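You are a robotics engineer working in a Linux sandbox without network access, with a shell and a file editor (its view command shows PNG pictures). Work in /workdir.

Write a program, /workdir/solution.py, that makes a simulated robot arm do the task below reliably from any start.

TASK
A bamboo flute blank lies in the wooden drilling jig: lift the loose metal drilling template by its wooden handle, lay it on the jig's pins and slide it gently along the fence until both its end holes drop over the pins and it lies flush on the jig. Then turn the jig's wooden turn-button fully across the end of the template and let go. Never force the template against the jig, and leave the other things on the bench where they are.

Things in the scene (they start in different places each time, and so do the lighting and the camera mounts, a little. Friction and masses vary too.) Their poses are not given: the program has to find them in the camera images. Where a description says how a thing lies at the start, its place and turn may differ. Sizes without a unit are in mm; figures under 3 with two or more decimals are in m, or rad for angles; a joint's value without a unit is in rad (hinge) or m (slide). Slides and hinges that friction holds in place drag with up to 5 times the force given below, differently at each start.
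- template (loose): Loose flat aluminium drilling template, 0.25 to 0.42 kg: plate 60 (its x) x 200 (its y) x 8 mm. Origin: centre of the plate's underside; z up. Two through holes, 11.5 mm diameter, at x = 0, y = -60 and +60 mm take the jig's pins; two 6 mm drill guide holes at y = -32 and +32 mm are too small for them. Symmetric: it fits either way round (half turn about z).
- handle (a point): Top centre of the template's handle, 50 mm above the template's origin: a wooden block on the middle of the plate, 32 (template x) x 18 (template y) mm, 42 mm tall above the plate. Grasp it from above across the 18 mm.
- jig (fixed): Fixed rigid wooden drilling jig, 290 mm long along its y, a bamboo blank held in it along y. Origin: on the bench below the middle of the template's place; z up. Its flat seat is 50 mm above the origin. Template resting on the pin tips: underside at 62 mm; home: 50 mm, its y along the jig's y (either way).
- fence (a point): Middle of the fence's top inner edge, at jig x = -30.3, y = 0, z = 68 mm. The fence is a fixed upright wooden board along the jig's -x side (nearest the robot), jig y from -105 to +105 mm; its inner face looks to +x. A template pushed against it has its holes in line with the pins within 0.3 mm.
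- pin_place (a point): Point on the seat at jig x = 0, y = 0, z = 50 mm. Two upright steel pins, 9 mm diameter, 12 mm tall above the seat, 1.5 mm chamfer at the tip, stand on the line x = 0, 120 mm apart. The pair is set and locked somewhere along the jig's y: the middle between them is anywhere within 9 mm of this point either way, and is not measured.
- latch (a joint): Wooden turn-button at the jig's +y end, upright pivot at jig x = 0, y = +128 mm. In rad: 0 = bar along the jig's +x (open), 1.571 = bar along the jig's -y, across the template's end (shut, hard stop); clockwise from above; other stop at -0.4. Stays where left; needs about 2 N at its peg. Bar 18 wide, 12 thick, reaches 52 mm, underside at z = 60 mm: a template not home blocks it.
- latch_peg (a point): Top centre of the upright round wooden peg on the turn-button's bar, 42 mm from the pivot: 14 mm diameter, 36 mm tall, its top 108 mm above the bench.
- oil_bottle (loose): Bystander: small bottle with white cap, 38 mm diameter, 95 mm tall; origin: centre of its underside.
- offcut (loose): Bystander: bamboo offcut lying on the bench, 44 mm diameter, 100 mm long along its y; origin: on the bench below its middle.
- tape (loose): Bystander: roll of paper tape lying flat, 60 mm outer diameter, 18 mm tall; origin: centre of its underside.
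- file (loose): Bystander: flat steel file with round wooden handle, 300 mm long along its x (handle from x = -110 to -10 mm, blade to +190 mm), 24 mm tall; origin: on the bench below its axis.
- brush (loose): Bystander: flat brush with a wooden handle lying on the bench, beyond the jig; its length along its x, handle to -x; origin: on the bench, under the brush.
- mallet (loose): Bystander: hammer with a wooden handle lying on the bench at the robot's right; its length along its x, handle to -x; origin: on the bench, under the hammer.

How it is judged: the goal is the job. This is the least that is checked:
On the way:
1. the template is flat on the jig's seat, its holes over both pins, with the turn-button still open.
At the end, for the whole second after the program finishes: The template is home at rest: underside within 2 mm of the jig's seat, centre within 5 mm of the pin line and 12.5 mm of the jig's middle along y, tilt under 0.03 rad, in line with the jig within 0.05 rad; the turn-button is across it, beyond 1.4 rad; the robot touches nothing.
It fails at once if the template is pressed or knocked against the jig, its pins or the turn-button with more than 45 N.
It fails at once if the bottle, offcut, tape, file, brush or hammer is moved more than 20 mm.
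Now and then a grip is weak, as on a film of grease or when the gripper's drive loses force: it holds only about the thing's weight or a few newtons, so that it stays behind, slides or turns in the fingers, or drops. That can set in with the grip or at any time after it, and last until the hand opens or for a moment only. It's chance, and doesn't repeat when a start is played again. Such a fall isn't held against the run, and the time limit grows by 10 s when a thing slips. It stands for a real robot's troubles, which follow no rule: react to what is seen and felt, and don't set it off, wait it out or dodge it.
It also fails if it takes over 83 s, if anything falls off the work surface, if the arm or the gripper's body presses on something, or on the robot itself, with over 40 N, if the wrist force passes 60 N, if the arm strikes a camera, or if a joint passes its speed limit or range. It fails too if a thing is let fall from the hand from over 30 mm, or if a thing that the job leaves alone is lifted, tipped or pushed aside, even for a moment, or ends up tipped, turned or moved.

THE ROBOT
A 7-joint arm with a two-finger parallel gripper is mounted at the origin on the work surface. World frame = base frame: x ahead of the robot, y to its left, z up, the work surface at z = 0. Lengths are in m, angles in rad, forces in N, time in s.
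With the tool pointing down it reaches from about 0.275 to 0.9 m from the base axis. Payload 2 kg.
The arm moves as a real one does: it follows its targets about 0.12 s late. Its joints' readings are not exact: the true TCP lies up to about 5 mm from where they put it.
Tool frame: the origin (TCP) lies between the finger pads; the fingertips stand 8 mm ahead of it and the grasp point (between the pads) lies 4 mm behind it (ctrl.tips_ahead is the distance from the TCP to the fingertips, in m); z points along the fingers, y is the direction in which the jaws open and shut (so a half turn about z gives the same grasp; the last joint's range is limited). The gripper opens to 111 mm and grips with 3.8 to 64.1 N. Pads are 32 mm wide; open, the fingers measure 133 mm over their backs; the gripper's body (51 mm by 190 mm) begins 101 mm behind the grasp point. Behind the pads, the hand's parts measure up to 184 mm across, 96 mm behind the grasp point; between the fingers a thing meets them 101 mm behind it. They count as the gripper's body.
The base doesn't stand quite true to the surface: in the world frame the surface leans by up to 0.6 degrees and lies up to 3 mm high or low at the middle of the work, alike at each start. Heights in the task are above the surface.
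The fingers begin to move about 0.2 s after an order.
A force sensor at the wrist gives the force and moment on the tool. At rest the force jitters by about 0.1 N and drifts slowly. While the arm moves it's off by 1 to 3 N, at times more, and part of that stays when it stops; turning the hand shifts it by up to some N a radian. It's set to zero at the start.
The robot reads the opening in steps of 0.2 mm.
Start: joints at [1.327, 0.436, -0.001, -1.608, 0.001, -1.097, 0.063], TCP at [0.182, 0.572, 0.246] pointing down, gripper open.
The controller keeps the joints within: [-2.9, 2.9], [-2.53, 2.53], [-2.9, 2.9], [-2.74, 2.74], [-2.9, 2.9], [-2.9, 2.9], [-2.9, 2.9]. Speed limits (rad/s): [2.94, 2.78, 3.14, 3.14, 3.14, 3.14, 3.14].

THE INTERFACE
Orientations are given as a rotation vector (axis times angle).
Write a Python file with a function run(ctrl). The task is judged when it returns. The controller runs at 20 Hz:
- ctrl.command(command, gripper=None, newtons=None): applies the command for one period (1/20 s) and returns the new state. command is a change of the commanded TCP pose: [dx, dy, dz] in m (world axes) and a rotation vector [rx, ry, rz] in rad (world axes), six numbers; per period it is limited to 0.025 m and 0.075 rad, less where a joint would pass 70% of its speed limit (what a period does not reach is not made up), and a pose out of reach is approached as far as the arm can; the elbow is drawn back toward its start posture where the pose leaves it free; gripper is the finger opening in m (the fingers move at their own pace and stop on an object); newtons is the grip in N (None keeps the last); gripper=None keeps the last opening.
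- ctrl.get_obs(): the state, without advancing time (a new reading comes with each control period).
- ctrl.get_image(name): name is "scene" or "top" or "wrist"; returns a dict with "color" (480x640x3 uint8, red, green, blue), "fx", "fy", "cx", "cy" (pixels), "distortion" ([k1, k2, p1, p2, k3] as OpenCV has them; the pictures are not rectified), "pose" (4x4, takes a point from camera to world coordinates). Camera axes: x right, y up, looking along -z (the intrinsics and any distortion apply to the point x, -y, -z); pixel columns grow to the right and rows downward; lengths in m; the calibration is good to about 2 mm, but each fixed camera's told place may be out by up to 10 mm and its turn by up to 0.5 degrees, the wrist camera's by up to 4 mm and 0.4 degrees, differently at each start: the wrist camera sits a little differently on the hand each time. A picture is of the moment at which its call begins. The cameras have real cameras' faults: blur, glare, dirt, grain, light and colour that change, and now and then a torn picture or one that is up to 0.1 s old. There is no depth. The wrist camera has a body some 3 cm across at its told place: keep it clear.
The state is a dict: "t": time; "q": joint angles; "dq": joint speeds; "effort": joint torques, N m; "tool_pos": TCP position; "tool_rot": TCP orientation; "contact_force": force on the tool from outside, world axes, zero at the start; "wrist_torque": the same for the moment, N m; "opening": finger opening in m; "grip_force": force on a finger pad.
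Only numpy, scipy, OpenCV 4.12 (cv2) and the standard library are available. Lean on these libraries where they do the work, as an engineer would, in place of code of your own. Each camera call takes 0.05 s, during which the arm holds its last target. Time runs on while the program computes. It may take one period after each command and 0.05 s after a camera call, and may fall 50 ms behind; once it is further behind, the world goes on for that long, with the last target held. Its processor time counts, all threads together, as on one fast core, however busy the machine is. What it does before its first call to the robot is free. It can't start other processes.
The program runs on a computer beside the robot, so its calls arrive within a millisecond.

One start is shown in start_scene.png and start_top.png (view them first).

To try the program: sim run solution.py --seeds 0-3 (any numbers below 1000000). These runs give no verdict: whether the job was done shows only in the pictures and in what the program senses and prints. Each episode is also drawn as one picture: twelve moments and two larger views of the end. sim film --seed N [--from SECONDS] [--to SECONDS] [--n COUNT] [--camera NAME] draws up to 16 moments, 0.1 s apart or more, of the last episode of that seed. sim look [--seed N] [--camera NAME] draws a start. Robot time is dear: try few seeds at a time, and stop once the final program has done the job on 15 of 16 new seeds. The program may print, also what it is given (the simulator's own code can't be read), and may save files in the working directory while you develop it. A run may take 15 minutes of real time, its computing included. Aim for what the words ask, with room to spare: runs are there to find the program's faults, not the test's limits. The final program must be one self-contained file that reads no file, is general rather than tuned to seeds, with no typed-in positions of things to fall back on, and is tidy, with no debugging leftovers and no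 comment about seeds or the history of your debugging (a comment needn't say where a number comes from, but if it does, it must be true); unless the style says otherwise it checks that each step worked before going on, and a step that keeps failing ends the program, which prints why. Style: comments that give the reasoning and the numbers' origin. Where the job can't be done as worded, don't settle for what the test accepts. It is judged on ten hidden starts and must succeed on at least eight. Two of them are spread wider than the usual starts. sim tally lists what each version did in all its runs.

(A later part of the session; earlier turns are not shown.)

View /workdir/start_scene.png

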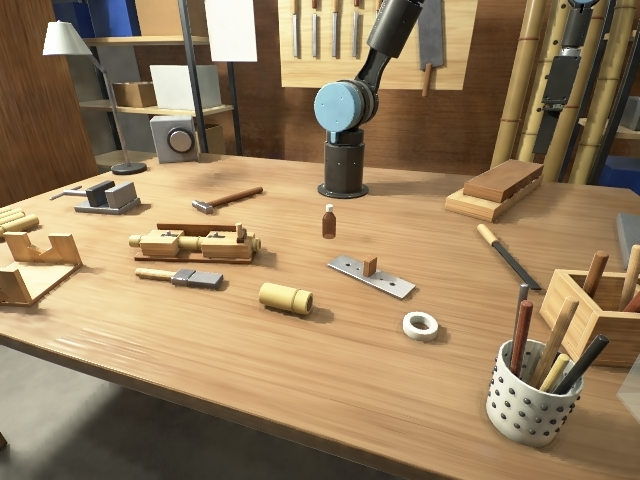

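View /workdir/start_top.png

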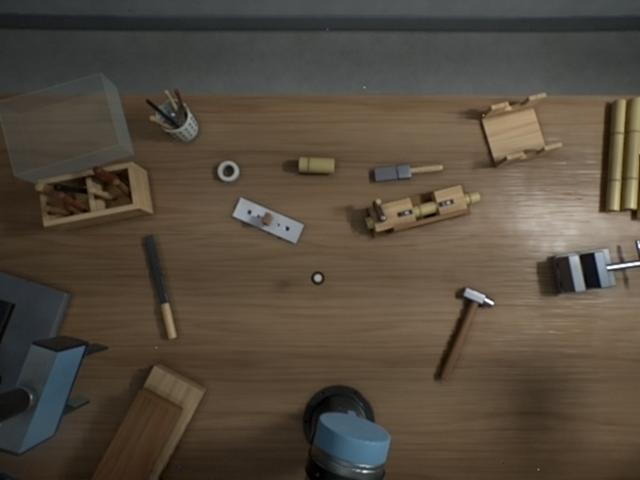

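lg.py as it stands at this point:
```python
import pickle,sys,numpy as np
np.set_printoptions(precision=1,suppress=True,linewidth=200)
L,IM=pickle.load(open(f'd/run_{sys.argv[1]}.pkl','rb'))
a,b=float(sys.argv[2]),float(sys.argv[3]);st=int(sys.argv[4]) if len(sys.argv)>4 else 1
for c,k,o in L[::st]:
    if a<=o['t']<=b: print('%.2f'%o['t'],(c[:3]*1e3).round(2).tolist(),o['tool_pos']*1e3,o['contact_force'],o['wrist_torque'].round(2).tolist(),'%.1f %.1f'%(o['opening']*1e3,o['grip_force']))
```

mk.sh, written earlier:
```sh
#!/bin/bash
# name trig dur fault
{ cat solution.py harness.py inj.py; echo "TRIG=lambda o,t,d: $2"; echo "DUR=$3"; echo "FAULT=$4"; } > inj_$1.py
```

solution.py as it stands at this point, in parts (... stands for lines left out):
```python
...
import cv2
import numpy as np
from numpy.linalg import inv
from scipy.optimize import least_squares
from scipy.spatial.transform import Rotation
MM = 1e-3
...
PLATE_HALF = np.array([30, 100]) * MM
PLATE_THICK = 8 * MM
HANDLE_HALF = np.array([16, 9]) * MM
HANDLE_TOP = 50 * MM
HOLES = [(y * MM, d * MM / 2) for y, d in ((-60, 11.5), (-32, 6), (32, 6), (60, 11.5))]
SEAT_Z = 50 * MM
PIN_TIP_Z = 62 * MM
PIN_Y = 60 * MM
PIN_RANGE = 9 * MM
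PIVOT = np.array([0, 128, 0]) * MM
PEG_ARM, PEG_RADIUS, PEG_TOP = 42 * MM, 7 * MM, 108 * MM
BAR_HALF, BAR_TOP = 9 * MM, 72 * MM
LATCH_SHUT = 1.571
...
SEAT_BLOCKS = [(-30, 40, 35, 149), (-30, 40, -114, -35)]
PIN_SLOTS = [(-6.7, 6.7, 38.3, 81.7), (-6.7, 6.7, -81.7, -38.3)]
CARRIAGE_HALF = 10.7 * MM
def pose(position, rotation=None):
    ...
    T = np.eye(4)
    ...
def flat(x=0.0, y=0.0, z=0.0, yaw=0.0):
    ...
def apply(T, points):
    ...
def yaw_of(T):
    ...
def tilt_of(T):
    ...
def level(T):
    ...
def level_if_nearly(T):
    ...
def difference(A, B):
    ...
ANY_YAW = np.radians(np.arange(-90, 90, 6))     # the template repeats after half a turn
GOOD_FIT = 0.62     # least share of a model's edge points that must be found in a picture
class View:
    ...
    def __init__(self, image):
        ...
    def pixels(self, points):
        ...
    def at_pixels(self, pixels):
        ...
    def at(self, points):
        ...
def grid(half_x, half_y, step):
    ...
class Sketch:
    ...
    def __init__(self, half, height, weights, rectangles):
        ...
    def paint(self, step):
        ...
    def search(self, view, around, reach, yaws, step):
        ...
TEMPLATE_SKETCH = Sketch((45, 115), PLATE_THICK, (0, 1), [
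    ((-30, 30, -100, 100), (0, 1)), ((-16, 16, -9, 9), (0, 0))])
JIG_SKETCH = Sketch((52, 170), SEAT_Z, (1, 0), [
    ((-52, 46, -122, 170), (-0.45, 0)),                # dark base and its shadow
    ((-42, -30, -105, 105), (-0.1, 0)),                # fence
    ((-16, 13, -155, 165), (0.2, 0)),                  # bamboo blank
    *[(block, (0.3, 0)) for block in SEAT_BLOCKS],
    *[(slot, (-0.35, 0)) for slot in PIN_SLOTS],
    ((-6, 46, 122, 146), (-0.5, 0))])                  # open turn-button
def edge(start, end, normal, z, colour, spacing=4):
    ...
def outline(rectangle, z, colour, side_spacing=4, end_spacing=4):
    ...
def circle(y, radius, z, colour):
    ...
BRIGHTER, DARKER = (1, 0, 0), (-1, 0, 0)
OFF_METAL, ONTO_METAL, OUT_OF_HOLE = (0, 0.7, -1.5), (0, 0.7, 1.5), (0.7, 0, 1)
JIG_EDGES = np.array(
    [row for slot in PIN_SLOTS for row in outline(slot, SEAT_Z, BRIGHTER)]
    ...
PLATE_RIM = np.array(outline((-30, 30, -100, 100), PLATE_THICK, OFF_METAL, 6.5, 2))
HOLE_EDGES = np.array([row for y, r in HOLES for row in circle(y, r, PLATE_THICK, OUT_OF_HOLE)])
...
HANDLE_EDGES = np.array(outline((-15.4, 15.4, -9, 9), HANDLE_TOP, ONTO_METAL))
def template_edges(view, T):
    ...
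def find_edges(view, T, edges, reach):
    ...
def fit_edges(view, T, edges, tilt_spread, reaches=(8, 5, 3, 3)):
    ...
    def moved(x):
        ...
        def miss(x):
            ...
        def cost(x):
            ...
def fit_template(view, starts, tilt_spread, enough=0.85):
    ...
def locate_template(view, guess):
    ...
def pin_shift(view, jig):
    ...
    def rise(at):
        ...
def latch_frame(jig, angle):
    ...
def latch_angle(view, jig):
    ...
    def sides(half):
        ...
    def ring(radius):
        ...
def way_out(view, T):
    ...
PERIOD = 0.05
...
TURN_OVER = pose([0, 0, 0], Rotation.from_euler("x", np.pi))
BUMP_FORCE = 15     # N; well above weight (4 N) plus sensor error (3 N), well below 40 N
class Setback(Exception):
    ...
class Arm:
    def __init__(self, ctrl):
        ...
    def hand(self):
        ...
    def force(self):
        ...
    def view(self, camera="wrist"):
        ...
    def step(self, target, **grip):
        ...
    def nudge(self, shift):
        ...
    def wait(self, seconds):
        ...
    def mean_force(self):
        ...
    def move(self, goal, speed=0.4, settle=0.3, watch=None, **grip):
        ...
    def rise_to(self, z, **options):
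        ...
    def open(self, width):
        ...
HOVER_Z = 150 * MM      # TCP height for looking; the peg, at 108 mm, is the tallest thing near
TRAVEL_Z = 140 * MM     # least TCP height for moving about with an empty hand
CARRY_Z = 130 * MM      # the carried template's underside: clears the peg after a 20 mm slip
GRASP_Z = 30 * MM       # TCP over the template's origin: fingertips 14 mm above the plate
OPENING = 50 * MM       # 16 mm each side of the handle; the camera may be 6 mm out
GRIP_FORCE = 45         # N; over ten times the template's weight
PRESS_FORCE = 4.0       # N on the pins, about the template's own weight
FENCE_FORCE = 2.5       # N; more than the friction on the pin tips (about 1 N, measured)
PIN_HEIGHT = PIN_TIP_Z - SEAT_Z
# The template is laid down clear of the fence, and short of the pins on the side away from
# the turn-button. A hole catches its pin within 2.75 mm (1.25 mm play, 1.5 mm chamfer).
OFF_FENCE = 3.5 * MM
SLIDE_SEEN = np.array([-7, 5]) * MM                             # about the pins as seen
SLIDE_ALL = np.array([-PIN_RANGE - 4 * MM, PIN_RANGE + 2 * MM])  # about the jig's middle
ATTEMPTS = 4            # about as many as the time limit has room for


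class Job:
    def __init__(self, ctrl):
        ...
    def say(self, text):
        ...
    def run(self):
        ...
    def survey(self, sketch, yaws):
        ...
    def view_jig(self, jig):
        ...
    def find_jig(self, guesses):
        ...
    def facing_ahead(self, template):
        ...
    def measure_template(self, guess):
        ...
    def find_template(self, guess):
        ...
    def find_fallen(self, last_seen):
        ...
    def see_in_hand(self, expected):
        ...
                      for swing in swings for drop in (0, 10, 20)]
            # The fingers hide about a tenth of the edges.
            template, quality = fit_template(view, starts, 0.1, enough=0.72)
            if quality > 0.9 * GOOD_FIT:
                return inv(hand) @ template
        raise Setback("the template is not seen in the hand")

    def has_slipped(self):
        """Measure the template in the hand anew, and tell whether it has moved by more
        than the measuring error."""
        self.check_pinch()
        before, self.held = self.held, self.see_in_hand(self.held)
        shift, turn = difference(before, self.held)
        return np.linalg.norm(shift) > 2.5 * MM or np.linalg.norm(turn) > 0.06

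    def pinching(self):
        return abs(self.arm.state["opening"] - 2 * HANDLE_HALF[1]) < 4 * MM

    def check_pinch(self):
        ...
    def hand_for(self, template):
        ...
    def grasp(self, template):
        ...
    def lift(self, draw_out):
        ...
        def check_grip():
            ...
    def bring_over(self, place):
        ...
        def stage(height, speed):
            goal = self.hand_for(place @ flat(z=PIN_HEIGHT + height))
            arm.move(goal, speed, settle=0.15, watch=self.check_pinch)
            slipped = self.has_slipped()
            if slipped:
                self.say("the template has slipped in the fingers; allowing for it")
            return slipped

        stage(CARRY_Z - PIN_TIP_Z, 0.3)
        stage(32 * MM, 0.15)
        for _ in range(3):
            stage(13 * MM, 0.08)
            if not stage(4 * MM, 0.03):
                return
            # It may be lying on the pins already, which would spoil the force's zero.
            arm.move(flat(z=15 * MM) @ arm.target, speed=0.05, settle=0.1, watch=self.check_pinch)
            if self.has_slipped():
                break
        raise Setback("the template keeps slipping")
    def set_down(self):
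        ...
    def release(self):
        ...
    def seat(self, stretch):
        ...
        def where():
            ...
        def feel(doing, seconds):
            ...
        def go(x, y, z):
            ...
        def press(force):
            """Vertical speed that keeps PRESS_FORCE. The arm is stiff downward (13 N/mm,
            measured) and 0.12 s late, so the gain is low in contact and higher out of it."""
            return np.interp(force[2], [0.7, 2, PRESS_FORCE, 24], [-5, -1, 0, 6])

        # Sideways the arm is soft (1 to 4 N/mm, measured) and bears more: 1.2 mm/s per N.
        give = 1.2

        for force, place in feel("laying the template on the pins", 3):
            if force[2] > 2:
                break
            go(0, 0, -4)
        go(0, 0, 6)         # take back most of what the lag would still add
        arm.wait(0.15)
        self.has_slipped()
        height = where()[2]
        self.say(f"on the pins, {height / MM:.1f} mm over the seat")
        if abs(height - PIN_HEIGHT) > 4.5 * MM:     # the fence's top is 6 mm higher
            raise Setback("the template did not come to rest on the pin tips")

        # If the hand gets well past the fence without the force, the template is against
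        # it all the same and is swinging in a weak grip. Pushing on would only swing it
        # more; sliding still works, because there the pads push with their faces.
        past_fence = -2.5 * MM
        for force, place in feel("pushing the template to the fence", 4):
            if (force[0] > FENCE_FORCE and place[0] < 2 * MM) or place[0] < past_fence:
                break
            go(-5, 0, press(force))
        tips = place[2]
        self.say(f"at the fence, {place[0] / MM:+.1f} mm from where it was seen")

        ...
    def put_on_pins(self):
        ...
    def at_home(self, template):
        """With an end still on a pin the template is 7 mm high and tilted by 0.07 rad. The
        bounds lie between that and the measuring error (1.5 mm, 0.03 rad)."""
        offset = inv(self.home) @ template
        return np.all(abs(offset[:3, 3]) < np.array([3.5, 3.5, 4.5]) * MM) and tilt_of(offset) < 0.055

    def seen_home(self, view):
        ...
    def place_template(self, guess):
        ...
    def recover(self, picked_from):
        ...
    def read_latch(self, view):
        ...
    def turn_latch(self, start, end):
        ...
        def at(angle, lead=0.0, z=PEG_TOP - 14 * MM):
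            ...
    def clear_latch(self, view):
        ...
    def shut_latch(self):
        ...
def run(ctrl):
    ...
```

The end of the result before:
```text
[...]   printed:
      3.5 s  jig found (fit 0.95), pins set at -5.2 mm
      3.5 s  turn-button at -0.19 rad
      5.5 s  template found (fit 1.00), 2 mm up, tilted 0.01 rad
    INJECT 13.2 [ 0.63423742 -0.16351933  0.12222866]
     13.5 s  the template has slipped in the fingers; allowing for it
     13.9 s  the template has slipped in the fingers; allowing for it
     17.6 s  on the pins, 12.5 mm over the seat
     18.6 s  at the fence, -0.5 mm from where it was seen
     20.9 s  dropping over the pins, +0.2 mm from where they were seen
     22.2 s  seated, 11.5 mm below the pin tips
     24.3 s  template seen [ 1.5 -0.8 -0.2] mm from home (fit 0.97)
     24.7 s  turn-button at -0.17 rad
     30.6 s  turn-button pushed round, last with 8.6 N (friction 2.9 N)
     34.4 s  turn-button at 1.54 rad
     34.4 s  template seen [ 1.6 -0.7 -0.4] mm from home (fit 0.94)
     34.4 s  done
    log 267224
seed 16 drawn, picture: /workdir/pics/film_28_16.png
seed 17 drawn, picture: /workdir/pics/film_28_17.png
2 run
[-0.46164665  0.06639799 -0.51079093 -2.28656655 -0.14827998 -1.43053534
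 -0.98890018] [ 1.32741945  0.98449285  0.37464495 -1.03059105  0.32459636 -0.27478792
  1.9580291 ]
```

```bash
cd /workdir; sim film --seed 8 --from 13.5 --to 19.5 --n 16 --camera wrist; python3 lg.py 697904 13.5 18 2
```

View /workdir/pics/film_28_16.png

```text
picture: /workdir/pics/part_1_8.png
13.58 [-0.03, 0.02, -0.78] [ 668.3 -199.2  105.4] [ 0.1  0.9 -2.6] [-0.01, 0.0, -0.02] 17.9 44.9
13.68 [-0.06, 0.04, -1.35] [ 668.6 -199.2  105.3] [-0.1  1.  -2.5] [-0.02, -0.0, -0.02] 17.9 44.9
13.78 [-0.06, 0.04, -1.35] [ 668.7 -199.   104.1] [-0.1  1.3 -2.2] [-0.0, 0.0, -0.02] 17.9 44.9
13.88 [-0.03, 0.02, -0.78] [ 668.7 -199.   102. ] [ 0.   0.7 -2.6] [-0.01, -0.0, -0.01] 17.9 44.9
13.98 [0.0, 0.0, 0.0] [ 668.4 -199.    99.5] [-0.1  0.7 -0.2] [-0.01, 0.01, -0.01] 19.9 0.0
14.08 [0.0, 0.0, 0.0] [ 668.3 -199.1   98.5] [-0.2  1.2 -0.3] [-0.01, -0.0, -0.02] 20.9 0.0
14.23 [0.0, 0.0, 1.38] [ 668.7 -199.1   98.2] [-0.4  1.5  2.8] [0.04, -0.01, -0.0] 17.7 45.0
14.33 [0.0, 0.0, 2.37] [ 668.3 -199.    98.6] [ 0.6  1.  -2.9] [-0.05, -0.07, -0.01] 17.7 45.0
14.43 [0.0, 0.0, 2.37] [ 666.5 -198.3  101.5] [-0.   0.8 -3.6] [0.0, 0.06, -0.01] 17.7 45.0
14.53 [0.0, 0.0, 1.38] [ 666.8 -198.5  107.2] [-0.1  1.1 -2.6] [-0.02, 0.03, -0.01] 17.7 45.0
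14.63 [0.0, 0.0, 0.0] [ 668.  -199.   112.3] [ 0.1  0.9 -2.5] [-0.02, 0.01, -0.02] 17.7 45.0
14.78 [0.0, 0.0, 0.0] [ 668.4 -199.   113.8] [-0.1  1.  -3.3] [-0.01, 0.04, -0.01] 17.7 45.0
14.88 [0.0, 0.0, 0.0] [ 668.5 -199.   113.7] [-0.2  0.6 -3.3] [-0.02, 0.02, -0.01] 17.7 45.0
14.98 [0.0, 0.0, -0.45] [ 668.7 -199.   113.7] [-0.1  0.7 -3.2] [-0.02, 0.02, -0.01] 17.7 45.0
15.08 [0.0, 0.0, -0.45] [ 668.4 -198.9  113.3] [ 0.   0.4 -2.8] [-0.02, 0.02, 0.0] 17.7 45.0
15.18 [0.0, 0.0, -0.45] [ 668.1 -198.9  112.6] [-0.1  0.6 -2.9] [-0.02, 0.02, -0.02] 17.7 45.0
15.28 [0.0, 0.0, -0.45] [ 668.2 -198.9  111.5] [ 0.3  1.1 -2.7] [-0.02, 0.03, -0.01] 17.7 45.0
15.38 [0.0, 0.0, -0.45] [ 668.1 -198.9  110.2] [-0.1  1.1 -3. ] [-0.01, 0.02, -0.01] 17.7 45.0
15.48 [0.0, 0.0, -0.45] [ 668.  -198.9  109.1] [-0.2  1.2 -2.9] [-0.02, 0.03, -0.01] 17.7 45.0
15.58 [0.0, 0.0, -0.45] [ 668.1 -198.9  108.2] [-0.2  1.2 -2.8] [-0.02, 0.02, -0.01] 17.7 45.0
15.68 [0.0, 0.0, -0.45] [ 668.1 -198.9  107.3] [-0.1  1.2 -3. ] [-0.02, 0.02, -0.01] 17.7 45.0
15.78 [0.0, 0.0, -0.45] [ 668.1 -198.9  106.4] [ 0.   0.4 -2.7] [-0.01, 0.02, -0.01] 17.7 45.0
15.88 [0.0, 0.0, -0.45] [ 668.1 -198.9  105.5] [ 0.1  0.7 -2.6] [-0.02, 0.03, -0.02] 17.7 45.0
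15.98 [0.0, 0.0, -0.45] [ 668.1 -198.9  104.6] [ 0.1  0.7 -3.1] [-0.02, 0.02, -0.01] 17.7 45.0
16.08 [0.0, 0.0, -0.45] [ 668.1 -198.9  103.7] [ 0.1  0.5 -3.1] [-0.01, 0.01, -0.01] 17.7 45.0
16.18 [0.0, 0.0, -0.45] [ 668.1 -198.9  102.8] [-0.1  0.8 -2.8] [-0.02, 0.03, -0.02] 17.7 45.0
16.28 [0.0, 0.0, -0.45] [ 668.1 -198.9  101.9] [-0.2  0.6 -2.8] [-0.02, 0.02, -0.01] 17.7 45.0
16.38 [0.0, 0.0, -0.45] [ 668.1 -198.9  101. ] [-0.1  0.8 -2.7] [-0.02, 0.02, -0.01] 17.7 45.0
16.48 [0.0, 0.0, -0.45] [ 668.1 -198.9  100.1] [-0.2  1.  -2.8] [-0.01, 0.02, -0.01] 17.7 45.0
16.58 [0.0, 0.0, -0.45] [ 668.1 -198.9   99.2] [-0.3  0.7 -2.7] [-0.02, 0.02, -0.02] 17.7 45.0
16.68 [0.0, 0.0, -0.45] [ 668.2 -198.9   98.4] [-0.2  1.3  1.2] [0.01, 0.02, -0.01] 17.7 45.0
16.78 [0.0, 0.0, 0.0] [ 668.6 -199.1   98.2] [-0.3  1.6  3.1] [0.0, -0.04, -0.01] 17.7 45.0
16.88 [0.0, 0.0, 0.0] [ 668.7 -199.1   98.2] [-0.5  1.4  3.8] [0.02, 0.02, -0.01] 17.7 45.0
16.98 [0.0, 0.0, 0.0] [ 668.5 -199.    98. ] [-0.3  0.9  0.2] [-0.0, 0.0, -0.01] 23.9 0.0
17.08 [0.0, 0.0, 0.0] [ 668.  -198.9   97.6] [-0.2  1.   0.1] [-0.01, 0.02, -0.02] 45.0 0.0
17.18 [0.0, 0.0, 1.05] [ 668.  -198.9   97.5] [-0.3  1.2  0.3] [-0.01, 0.01, -0.02] 49.4 0.0
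17.28 [0.0, 0.0, 4.29] [ 667.4 -198.7   98.1] [ 0.3  1.  -0.6] [-0.02, -0.01, -0.02] 49.9 0.0
17.38 [0.0, 0.0, 5.92] [ 666.2 -198.4  103.5] [-0.2  1.2 -0.9] [-0.01, 0.01, -0.01] 49.9 0.0
17.48 [0.0, 0.0, 5.92] [ 667.1 -198.6  115.4] [-0.2  0.2 -0.7] [-0.02, -0.0, -0.01] 49.9 0.0
17.58 [0.0, 0.0, 4.29] [ 668.3 -199.   129.3] [-1.   0.7  0.5] [-0.01, -0.0, -0.02] 49.9 0.0
17.68 [0.0, 0.0, 1.05] [ 668.9 -199.2  140.2] [-0.4  1.1  0.7] [-0.01, 0.0, -0.01] 49.9 0.0
17.78 [-2.39, -0.31, 2.0] [ 668.9 -199.2  144.8] [-0.1  1.1  0.1] [-0.01, -0.02, -0.01] 49.9 0.0
17.88 [-4.52, -0.58, 3.8] [ 665.9 -199.2  145.7] [ 0.4  1.1 -0.7] [-0.02, -0.07, -0.01] 49.9 0.0
17.98 [-5.44, -0.7, 4.56] [ 657.5 -199.   149.7] [ 0.7  1.  -1.1] [0.02, -0.03, -0.01] 49.9 0.0
```

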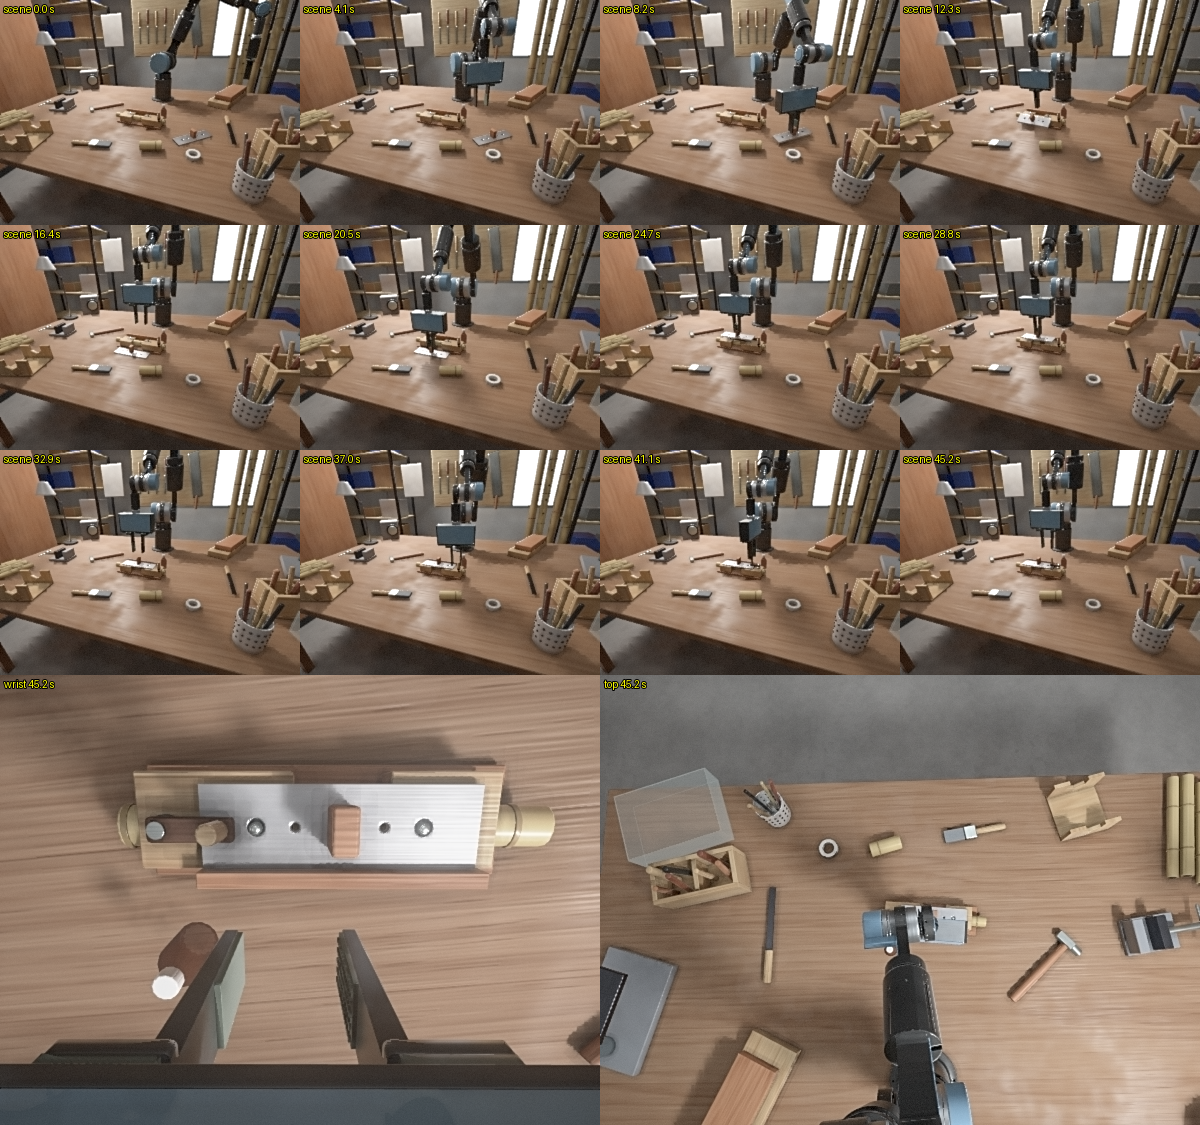

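```bash
cd /workdir; python3 - <<'E'
s=open('ctl.py').read()
s=s.replace('''# The template is laid down clear of the fence, and short of the pins on the side away from
# the turn-button. A hole catches its pin within 2.75 mm (1.25 mm play, 1.5 mm chamfer).
OFF_FENCE = 3.5 * MM
''','''# The template is laid down clear of the fence, which is seen to within 1 mm, yet near enough
# to balance on the pins' flat tips (3 mm radius) should the grip fail.
OFF_FENCE = 2.4 * MM
# It starts short of the pins, on the side away from the turn-button. A hole catches its pin
# within 2.75 mm (1.25 mm of play and the 1.5 mm chamfer).
''')
s=s.replace("place[0] < 2 * MM) or","place[0] < 1.5 * MM) or")
s=s.replace('''            arm.move(flat(z=15 * MM) @ arm.target, speed=0.05, settle=0.1, watch=self.check_pinch)
            if self.has_slipped():
                break
''','''            arm.move(flat(z=12 * MM) @ arm.target, speed=0.04, settle=0.15, watch=self.check_pinch)
            self.has_slipped()
''')
s=s.replace('''        return np.all(abs(offset[:3, 3]) < np.array([3.5, 3.5, 4.5]) * MM) and tilt_of(offset) < 0.055
''','''        in_place = np.all(abs(offset[:3, 3]) < np.array([3.5, 3.5, 4.5]) * MM)
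        return in_place and tilt_of(offset) < 0.055
''')
# name the re-measuring on its own
s=s.replace('''    def has_slipped(self):
        """Measure the template in the hand anew, and tell whether it has moved by more
        than the measuring error."""
        self.check_pinch()
        before, self.held = self.held, self.see_in_hand(self.held)
''','''    def update_held(self):
        self.check_pinch()
        self.held = self.see_in_hand(self.held)

    def has_slipped(self):
        """Measure the template in the hand anew, and tell whether it has moved by more
        than the measuring error."""
        before = self.held
        self.update_held()
''')
import re
s=re.sub(r'(?m)^(\s+)self\.has_slipped\(\)$',r'\1self.update_held()',s)
open('ctl.py','w').write(s)
E
cat vis.py ctl.py > solution.py;awk 'length>100' solution.py
./mk.sh f "d>.1 and o['tool_pos'][2]<.105" 3 "dict(gripper=.021)"
./mk.sh h "d>.1 and o['tool_pos'][2]<.125" 3 "dict(gripper=.021)"
sim run inj_f.py --seeds 8; sim run inj_h.py --seeds 16
```

```text
seed 8: ran (35.83 s, 0.33 s of it while the program computed)
  peaks (forces smoothed over 0.04 s; joint_speed as a share of its limit): {'wrist_N': 15.79, 'joint_speed': 0.33}
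  printed:
      3.8 s  jig found (fit 0.91), pins set at +6.5 mm
      3.8 s  turn-button at -0.17 rad
      5.7 s  template found (fit 0.97), 0 mm up, tilted 0.01 rad
    INJECT 13.8083 [ 0.66744361 -0.1990974   0.10494774]
     14.2 s  the template has slipped in the fingers; allowing for it
     17.8 s  on the pins, 12.1 mm over the seat
     18.5 s  at the fence, +0.4 mm from where it was seen
     20.9 s  dropping over the pins, +0.5 mm from where they were seen
     22.2 s  seated, 12.0 mm below the pin tips
     24.4 s  template seen [ 1.2 -0.9  1.2] mm from home (fit 0.95)
     24.8 s  turn-button at -0.17 rad
     30.7 s  turn-button pushed round, last with 14.8 N (friction 9.0 N)
     34.5 s  turn-button at 1.55 rad
     34.5 s  template seen [ 1.3 -1.   1.1] mm from home (fit 0.91)
     34.5 s  done
    log 697904
seed 8 drawn, picture: /workdir/pics/film_29_8.png
1 run
seed 16: ran (50.91 s, 0.51 s of it while the program computed)
  peaks (forces smoothed over 0.04 s; joint_speed as a share of its limit): {'wrist_N': 15.15, 'joint_speed': 0.33}
  printed:
      3.0 s  jig found (fit 0.86), pins set at +2.5 mm
      3.0 s  turn-button at -0.31 rad
      4.7 s  template found (fit 1.00), 1 mm up, tilted 0.01 rad
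      7.6 s  the grip has weakened; letting go and looking again
     10.4 s  template found (fit 1.00), 1 mm up, tilted 0.02 rad
    INJECT 17.3167 [ 0.48201927 -0.05095334  0.12437311]
     17.8 s  the handle is not between the fingers; letting go and looking again
     21.5 s  template found (fit 0.99), 2 mm up, tilted 0.01 rad
     22.7 s  turn-button at -0.31 rad
     23.9 s  template found (fit 0.98), 2 mm up, tilted 0.01 rad
     32.7 s  on the pins, 12.4 mm over the seat
     33.4 s  at the fence, +0.5 mm from where it was seen
     35.8 s  dropping over the pins, -0.7 mm from where they were seen
     37.2 s  seated, 12.1 mm below the pin tips
     39.5 s  template seen [-0.  -0.1  1. ] mm from home (fit 0.92)
     39.9 s  turn-button at -0.32 rad
     45.8 s  turn-button pushed round, last with 10.3 N (friction 5.0 N)
     49.5 s  turn-button at 1.55 rad
     49.5 s  template seen [ 0.2 -0.   1. ] mm from home (fit 0.87)
     49.5 s  done
    log 845863
seed 16 drawn, picture: /workdir/pics/film_30_16.png
1 run
```

```bash
cd /workdir; sed -n 1,330p solution.py; python3 - <<'E'
import re
s=open('/workdir/solution.py').read()
for n in set(re.findall(r'\b[A-Z][A-Z_]{2,}\b',s))|set(re.findall(r'def (\w+)',s)):
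    if len(re.findall(r'\b'+n+r'\b',s))<2: print('single use:',n)
E
```

```text
"""Lay the drilling template on the flute jig's pins and shut the turn-button.

1. The top camera finds the jig and the template roughly. The wrist camera then fits their
   edges, and reads where the pins are set and how the turn-button stands.
2. The template is gripped by its handle and measured again in the hand. As one camera
   measures both it and the jig, the camera's mounting error cancels out.
3. By feel, it is laid on the pin tips, pushed to the fence and slid along the fence until
   it drops, then followed down to the seat and let go.
4. A finger pushes the turn-button's peg round to its stop.

Each step is checked by sight or by force. A template that slips or falls is looked for and
picked up again; a step that keeps failing ends the program, which prints why.
Poses are 4x4 matrices; lengths are in metres unless a comment says otherwise.
"""
import cv2
import numpy as np
from numpy.linalg import inv
from scipy.optimize import least_squares
from scipy.spatial.transform import Rotation

MM = 1e-3

# ---------------------------------------------------------------- geometry
# From the task's description.
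PLATE_HALF = np.array([30, 100]) * MM
PLATE_THICK = 8 * MM
HANDLE_HALF = np.array([16, 9]) * MM
HANDLE_TOP = 50 * MM
HOLES = [(y * MM, d * MM / 2) for y, d in ((-60, 11.5), (-32, 6), (32, 6), (60, 11.5))]
SEAT_Z = 50 * MM
PIN_TIP_Z = 62 * MM
PIN_Y = 60 * MM
PIN_RANGE = 9 * MM
PIVOT = np.array([0, 128, 0]) * MM
PEG_ARM, PEG_RADIUS, PEG_TOP = 42 * MM, 7 * MM, 108 * MM
BAR_HALF, BAR_TOP = 9 * MM, 72 * MM
LATCH_SHUT = 1.571
# Measured in wrist pictures rectified onto the seat (jig frame; x0, x1, y0, y1 in mm): the
# two pale seat blocks and the dark slots in which the pins' steel carriages are locked.
SEAT_BLOCKS = [(-30, 40, 35, 149), (-30, 40, -114, -35)]
PIN_SLOTS = [(-6.7, 6.7, 38.3, 81.7), (-6.7, 6.7, -81.7, -38.3)]
CARRIAGE_HALF = 10.7 * MM


def pose(position, rotation=None):
    """4x4 transform from a position and a scipy Rotation."""
    T = np.eye(4)
    T[:3, 3] = position
    if rotation is not None:
        T[:3, :3] = rotation.as_matrix()
    return T


def flat(x=0.0, y=0.0, z=0.0, yaw=0.0):
    return pose([x, y, z], Rotation.from_euler("z", yaw))


def apply(T, points):
    return np.asarray(points) @ T[:3, :3].T + T[:3, 3]


def yaw_of(T):
    return np.arctan2(T[1, 0], T[0, 0])


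def tilt_of(T):
    return np.arccos(np.clip(abs(T[2, 2]), 0, 1))


def level(T):
    """The same place and heading without the tilt."""
    return flat(*T[:3, 3], yaw_of(T))


def level_if_nearly(T):
    """A tilt within the camera's measuring error (up to 0.04 rad) is taken as none."""
    return level(T) if tilt_of(T) < 0.06 else T


def difference(A, B):
    """Shift and rotation vector that take pose A to pose B."""
    return B[:3, 3] - A[:3, 3], Rotation.from_matrix(B[:3, :3] @ A[:3, :3].T).as_rotvec()


# ------------------------------------------------------------------ vision
ANY_YAW = np.radians(np.arange(-90, 90, 6))     # the template repeats after half a turn
GOOD_FIT = 0.62     # least share of a model's edge points that must be found in a picture


class View:
    """One picture as two channels that keep their contrast when the light changes:
    log brightness, and log(blue / red), which tells grey metal from wood even in shadow."""

    def __init__(self, image):
        self.camera = np.array(image["pose"])
        self.focal = np.array([image["fx"], image["fy"]])
        self.centre = np.array([image["cx"], image["cy"]])
        self.distortion = image["distortion"]
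        # The offset keeps the grain of dark places from swamping the logarithm.
        rgb = np.log(cv2.GaussianBlur(image["color"].astype(np.float32), (0, 0), 0.7) + 12)
        self.channels = cv2.merge([rgb.mean(axis=2), rgb[..., 2] - rgb[..., 0]])

    def pixels(self, points):
        """World points to pixels (cv2.projectPoints is too slow for whole grids)."""
        p = apply(inv(self.camera), points)
        x, y = p[..., 0] / -p[..., 2], p[..., 1] / p[..., 2]
        k1, k2, p1, p2, k3 = self.distortion
        r = x * x + y * y
        radial = 1 + r * (k1 + r * (k2 + r * k3))
        xy = np.stack([x * radial + 2 * p1 * x * y + p2 * (r + 2 * x * x),
                       y * radial + 2 * p2 * x * y + p1 * (r + 2 * y * y)], axis=-1)
        return xy * self.focal + self.centre

    def at_pixels(self, pixels):
        return cv2.remap(self.channels, pixels.astype(np.float32), None, cv2.INTER_LINEAR,
                         borderMode=cv2.BORDER_REPLICATE)

    def at(self, points):
        """Both channels at a (rows, columns, 3) array of world points."""
        return self.at_pixels(self.pixels(points))


def grid(half_x, half_y, step):
    nx, ny = round(half_x / step), round(half_y / step)
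    x, y = np.mgrid[-nx:nx + 1, -ny:ny + 1] * step
    return np.stack([x, y, np.zeros_like(x)], axis=-1)


class Sketch:
    """A rough top view of a thing, painted from rectangles, to correlate pictures with."""

    def __init__(self, half, height, weights, rectangles):
        self.half, self.height = np.array(half) * MM, height
        self.weights, self.rectangles = weights, rectangles

    def paint(self, step):
        x, y, _ = np.moveaxis(grid(*self.half, step) / MM, -1, 0)
        patch = np.zeros(x.shape + (2,), np.float32)
        for (x0, x1, y0, y1), colour in self.rectangles:
            inside = np.minimum(np.minimum(x - x0, x1 - x), np.minimum(y - y0, y1 - y))
            cover = np.clip(inside * MM / step + 0.5, 0, 1)[..., None]
            patch += cover * (colour - patch)
        return cv2.GaussianBlur(patch, (0, 0), 0.7)

    def search(self, view, around, reach, yaws, step):
        """Level poses within `reach` of the pose `around` that look like the sketch, as up
        to three (score, pose), best first and at distinct places."""
        patch = self.paint(step)
        size = reach + np.hypot(*self.half)
        x, y, z = around[:3, 3]
        plan = view.at(grid(size, size, step) + [x, y, z + self.height])
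        middle = plan.shape[0] // 2
        margin = round(reach / step)
        rows, columns = np.array(patch.shape[:2]) + 2 * margin
        found = []
        for yaw in yaws:
            c, s = np.cos(yaw), np.sin(yaw)
            turn = np.array([[c, s], [-s, c]])
            shift = middle - turn @ [columns // 2, rows // 2]
            turned = cv2.warpAffine(plan, np.c_[turn, shift], (columns, rows),
                                    flags=cv2.INTER_LINEAR | cv2.WARP_INVERSE_MAP,
                                    borderMode=cv2.BORDER_REPLICATE)
            score = sum(w * cv2.matchTemplate(turned[..., i], patch[..., i], cv2.TM_CCOEFF_NORMED)
                        for i, w in enumerate(self.weights) if w)
            _, best, _, (column, row) = cv2.minMaxLoc(score)
            offset = flat((row - margin) * step, (column - margin) * step)
            found.append((best, flat(x, y, z, yaw) @ offset))
        distinct = []
        for score, T in sorted(found, key=lambda f: -f[0]):
            if all(np.linalg.norm(T[:3, 3] - U[:3, 3]) > 60 * MM for _, U in distinct):
                distinct.append((score, T))
        return distinct[:3]


# Colours are (brightness, greyness) against the bench's; only their pattern matters.
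TEMPLATE_SKETCH = Sketch((45, 115), PLATE_THICK, (0, 1), [
    ((-30, 30, -100, 100), (0, 1)), ((-16, 16, -9, 9), (0, 0))])
JIG_SKETCH = Sketch((52, 170), SEAT_Z, (1, 0), [
    ((-52, 46, -122, 170), (-0.45, 0)),                # dark base and its shadow
    ((-42, -30, -105, 105), (-0.1, 0)),                # fence
    ((-16, 13, -155, 165), (0.2, 0)),                  # bamboo blank
    *[(block, (0.3, 0)) for block in SEAT_BLOCKS],
    *[(slot, (-0.35, 0)) for slot in PIN_SLOTS],
    ((-6, 46, 122, 146), (-0.5, 0))])                  # open turn-button


def edge(start, end, normal, z, colour, spacing=4):
    """Rows of (point, outward normal, colour) along a straight edge, kept off its corners.
    Ends and spacing are in mm."""
    start, end = np.array([*start, z / MM]), np.array([*end, z / MM])
    length = np.linalg.norm(end - start)
    places = np.linspace(2.5, length - 2.5, max(3, round(length / spacing))) / length
    return [[*(start + s * (end - start)) * MM, *normal, 0, *colour] for s in places]


def outline(rectangle, z, colour, side_spacing=4, end_spacing=4):
    x0, x1, y0, y1 = rectangle
    return (edge((x0, y0), (x0, y1), (-1, 0), z, colour, side_spacing)
            + edge((x1, y0), (x1, y1), (1, 0), z, colour, side_spacing)
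            + edge((x0, y0), (x1, y0), (0, -1), z, colour, end_spacing)
            + edge((x0, y1), (x1, y1), (0, 1), z, colour, end_spacing))


def circle(y, radius, z, colour):
    angles = np.linspace(0, 2 * np.pi, round(radius / MM * 4), endpoint=False)
    return [[radius * c, y + radius * s, z, c, s, 0, *colour]
            for c, s in zip(np.cos(angles), np.sin(angles))]


# An edge's colour: weights of the outward step in brightness, of that step's size whatever
# its sign, and of the step in greyness.
BRIGHTER, DARKER = (1, 0, 0), (-1, 0, 0)
OFF_METAL, ONTO_METAL, OUT_OF_HOLE = (0, 0.7, -1.5), (0, 0.7, 1.5), (0.7, 0, 1)
JIG_EDGES = np.array(
    [row for slot in PIN_SLOTS for row in outline(slot, SEAT_Z, BRIGHTER)]
    + edge((40, 35), (40, 105), (1, 0), SEAT_Z, DARKER)
    + edge((40, -114), (40, -35), (1, 0), SEAT_Z, DARKER)
    + [row for y, n in ((35, -1), (-35, 1), (-114, -1))
       for row in edge((17, y), (40, y), (0, n), SEAT_Z, DARKER)])
# The ends get the most points: the plate's length gives its distance far better than its width.
PLATE_RIM = np.array(outline((-30, 30, -100, 100), PLATE_THICK, OFF_METAL, 6.5, 2))
HOLE_EDGES = np.array([row for y, r in HOLES for row in circle(y, r, PLATE_THICK, OUT_OF_HOLE)])
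# The handle's edges are rounded: from above it looks about 0.6 mm shorter at each end.
HANDLE_EDGES = np.array(outline((-15.4, 15.4, -9, 9), HANDLE_TOP, ONTO_METAL))


def template_edges(view, T):
    """The plate's edges and the handle's outline, which runs along the handle's foot on
    the sides that face the camera and along its top on the others."""
    handle = HANDLE_EDGES.copy()
    camera = apply(inv(T), view.camera[:3, 3])
    facing = np.sum((camera - handle[:, :3]) * handle[:, 3:6], axis=1) > 0
    handle[facing, 2] = PLATE_THICK
    return np.vstack([PLATE_RIM, HOLE_EDGES, handle])


def find_edges(view, T, edges, reach):
    """Look up to `reach` pixels to either side of each model edge point for the real edge.
    Returns the pixels found, the normals in the picture and the edges' strengths."""
    points, normals, colour = edges[:, :3], edges[:, 3:6], edges[:, 6:]
    pixel = view.pixels(apply(T, points))
    along = view.pixels(apply(T, points + np.cross([0, 0, MM], normals))) - pixel
    along /= np.linalg.norm(along, axis=1, keepdims=True)
    outward = view.pixels(apply(T, points + MM * normals)) - pixel
    normal = outward - along * np.sum(outward * along, axis=1, keepdims=True)
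    normal /= np.linalg.norm(normal, axis=1, keepdims=True)
    offsets = np.arange(-reach - 1, reach + 1.01, 0.25)
    line = pixel[:, None] + offsets[:, None] * normal[:, None]
    profile = sum(view.at_pixels(line + k * along[:, None]) for k in (-1, 0, 1)) / 3
    step = profile[:, 8:] - profile[:, :-8]             # across two pixels, the blur's width
    strength = (colour[:, :1] * step[..., 0] + colour[:, 1:2] * abs(step[..., 0])
                + colour[:, 2:] * step[..., 1])
    offsets = offsets[4:-4]
    best = np.argmax(strength * (1 - 0.3 * (offsets / reach) ** 2), axis=1)
    return pixel + offsets[best, None] * normal, normal, strength[np.arange(len(best)), best]


def fit_edges(view, T, edges, tilt_spread, reaches=(8, 5, 3, 3)):
    """Refine the pose T until the model's edges lie on the picture's. The tilt is held to
    its first value within about `tilt_spread`. Returns the pose and the fit's quality:
    the share of edge points with a distinct edge within 1.5 pixels."""
    start, x = T, np.zeros(6)

    def moved(x):
        return start @ pose(x[:3] * MM, Rotation.from_rotvec(x[3:] * 0.01))

    for reach in reaches:
        found, normal, strength = find_edges(view, moved(x), edges, reach)
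        weight = np.clip(strength / 0.15, 0, 1)

        def miss(x):
            return np.sum((view.pixels(apply(moved(x), edges[:, :3])) - found) * normal, axis=1)

        def cost(x):
            # Cauchy loss on the edges only, so that stray ones count little.
            scale = reach / 4
            robust = np.sign(m := miss(x)) * scale * np.sqrt(np.log1p((m / scale) ** 2))
            return np.r_[weight * robust, x[3:5] * 0.01 / tilt_spread, x * 0.01]

        x = least_squares(cost, x, method="lm", xtol=1e-3, ftol=1e-3).x
    return moved(x), np.mean((abs(miss(x)) < 1.5) & (strength > 0.05))


def fit_template(view, starts, tilt_spread, enough=0.85):
    """The best edge fit of the template from several first poses, tried in turn until one
    has `enough` of its edges agreeing."""
    fits = []
    for T in starts:
        for reaches in ((10, 6), (4, 3, 3)):    # twice, as the handle's outline follows the pose
            T, quality = fit_edges(view, T, template_edges(view, T), tilt_spread, reaches)
        fits.append((T, quality))
        if quality > enough:
            break
    return max(fits, key=lambda fit: fit[1])


def locate_template(view, guess):
    """The template's pose near `guess`, and the fit's quality. A fallen template may lie at
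    another height or lean on something, so other heights and tilts are tried too."""
    yaws = yaw_of(guess) + np.radians(np.arange(-12, 12.1, 2))
    x, y, z = guess[:3, 3]
    matches = [TEMPLATE_SKETCH.search(view, flat(x, y, height), 40 * MM, yaws, 2 * MM)[0]
               for height in (z, z + 25 * MM, max(z - 25 * MM, 0))]
    rough = max(matches, key=lambda match: match[0])[1]
    tilts = [(0, 0), (0.25, 0), (-0.25, 0), (0, 0.4), (0, -0.4), (0.5, 0), (-0.5, 0)]
    return fit_template(view, [rough @ pose([0, 0, 0], Rotation.from_rotvec([*tilt, 0]))
                               for tilt in tilts], 0.3)


def pin_shift(view, jig):
    """How far along the jig the pins are set: the pale carriages' place in their dark slots."""
    step = 0.25 * MM
    strip = grid(4 * MM, 21 * MM, step)
    profile = sum(view.at(apply(jig, strip + [0, y, SEAT_Z]))[..., 0].mean(axis=0)
                  for y in (-PIN_Y, PIN_Y))
    y = strip[0, :, 1]
    shifts = np.arange(-PIN_RANGE - MM, PIN_RANGE + MM, step / 2)

    def rise(at):
        return np.interp(at + 0.7 * MM, y, profile) - np.interp(at - 0.7 * MM, y, profile)

    return shifts[np.argmax(rise(shifts - CARRIAGE_HALF) - rise(shifts + CARRIAGE_HALF))]


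def latch_frame(jig, angle):
    """Frame on the pivot with x along the bar; the joint counts clockwise."""
    return jig @ flat(*PIVOT, -angle)


def latch_angle(view, jig):
single use: WARP_INVERSE_MAP
single use: TM_CCOEFF_NORMED
```

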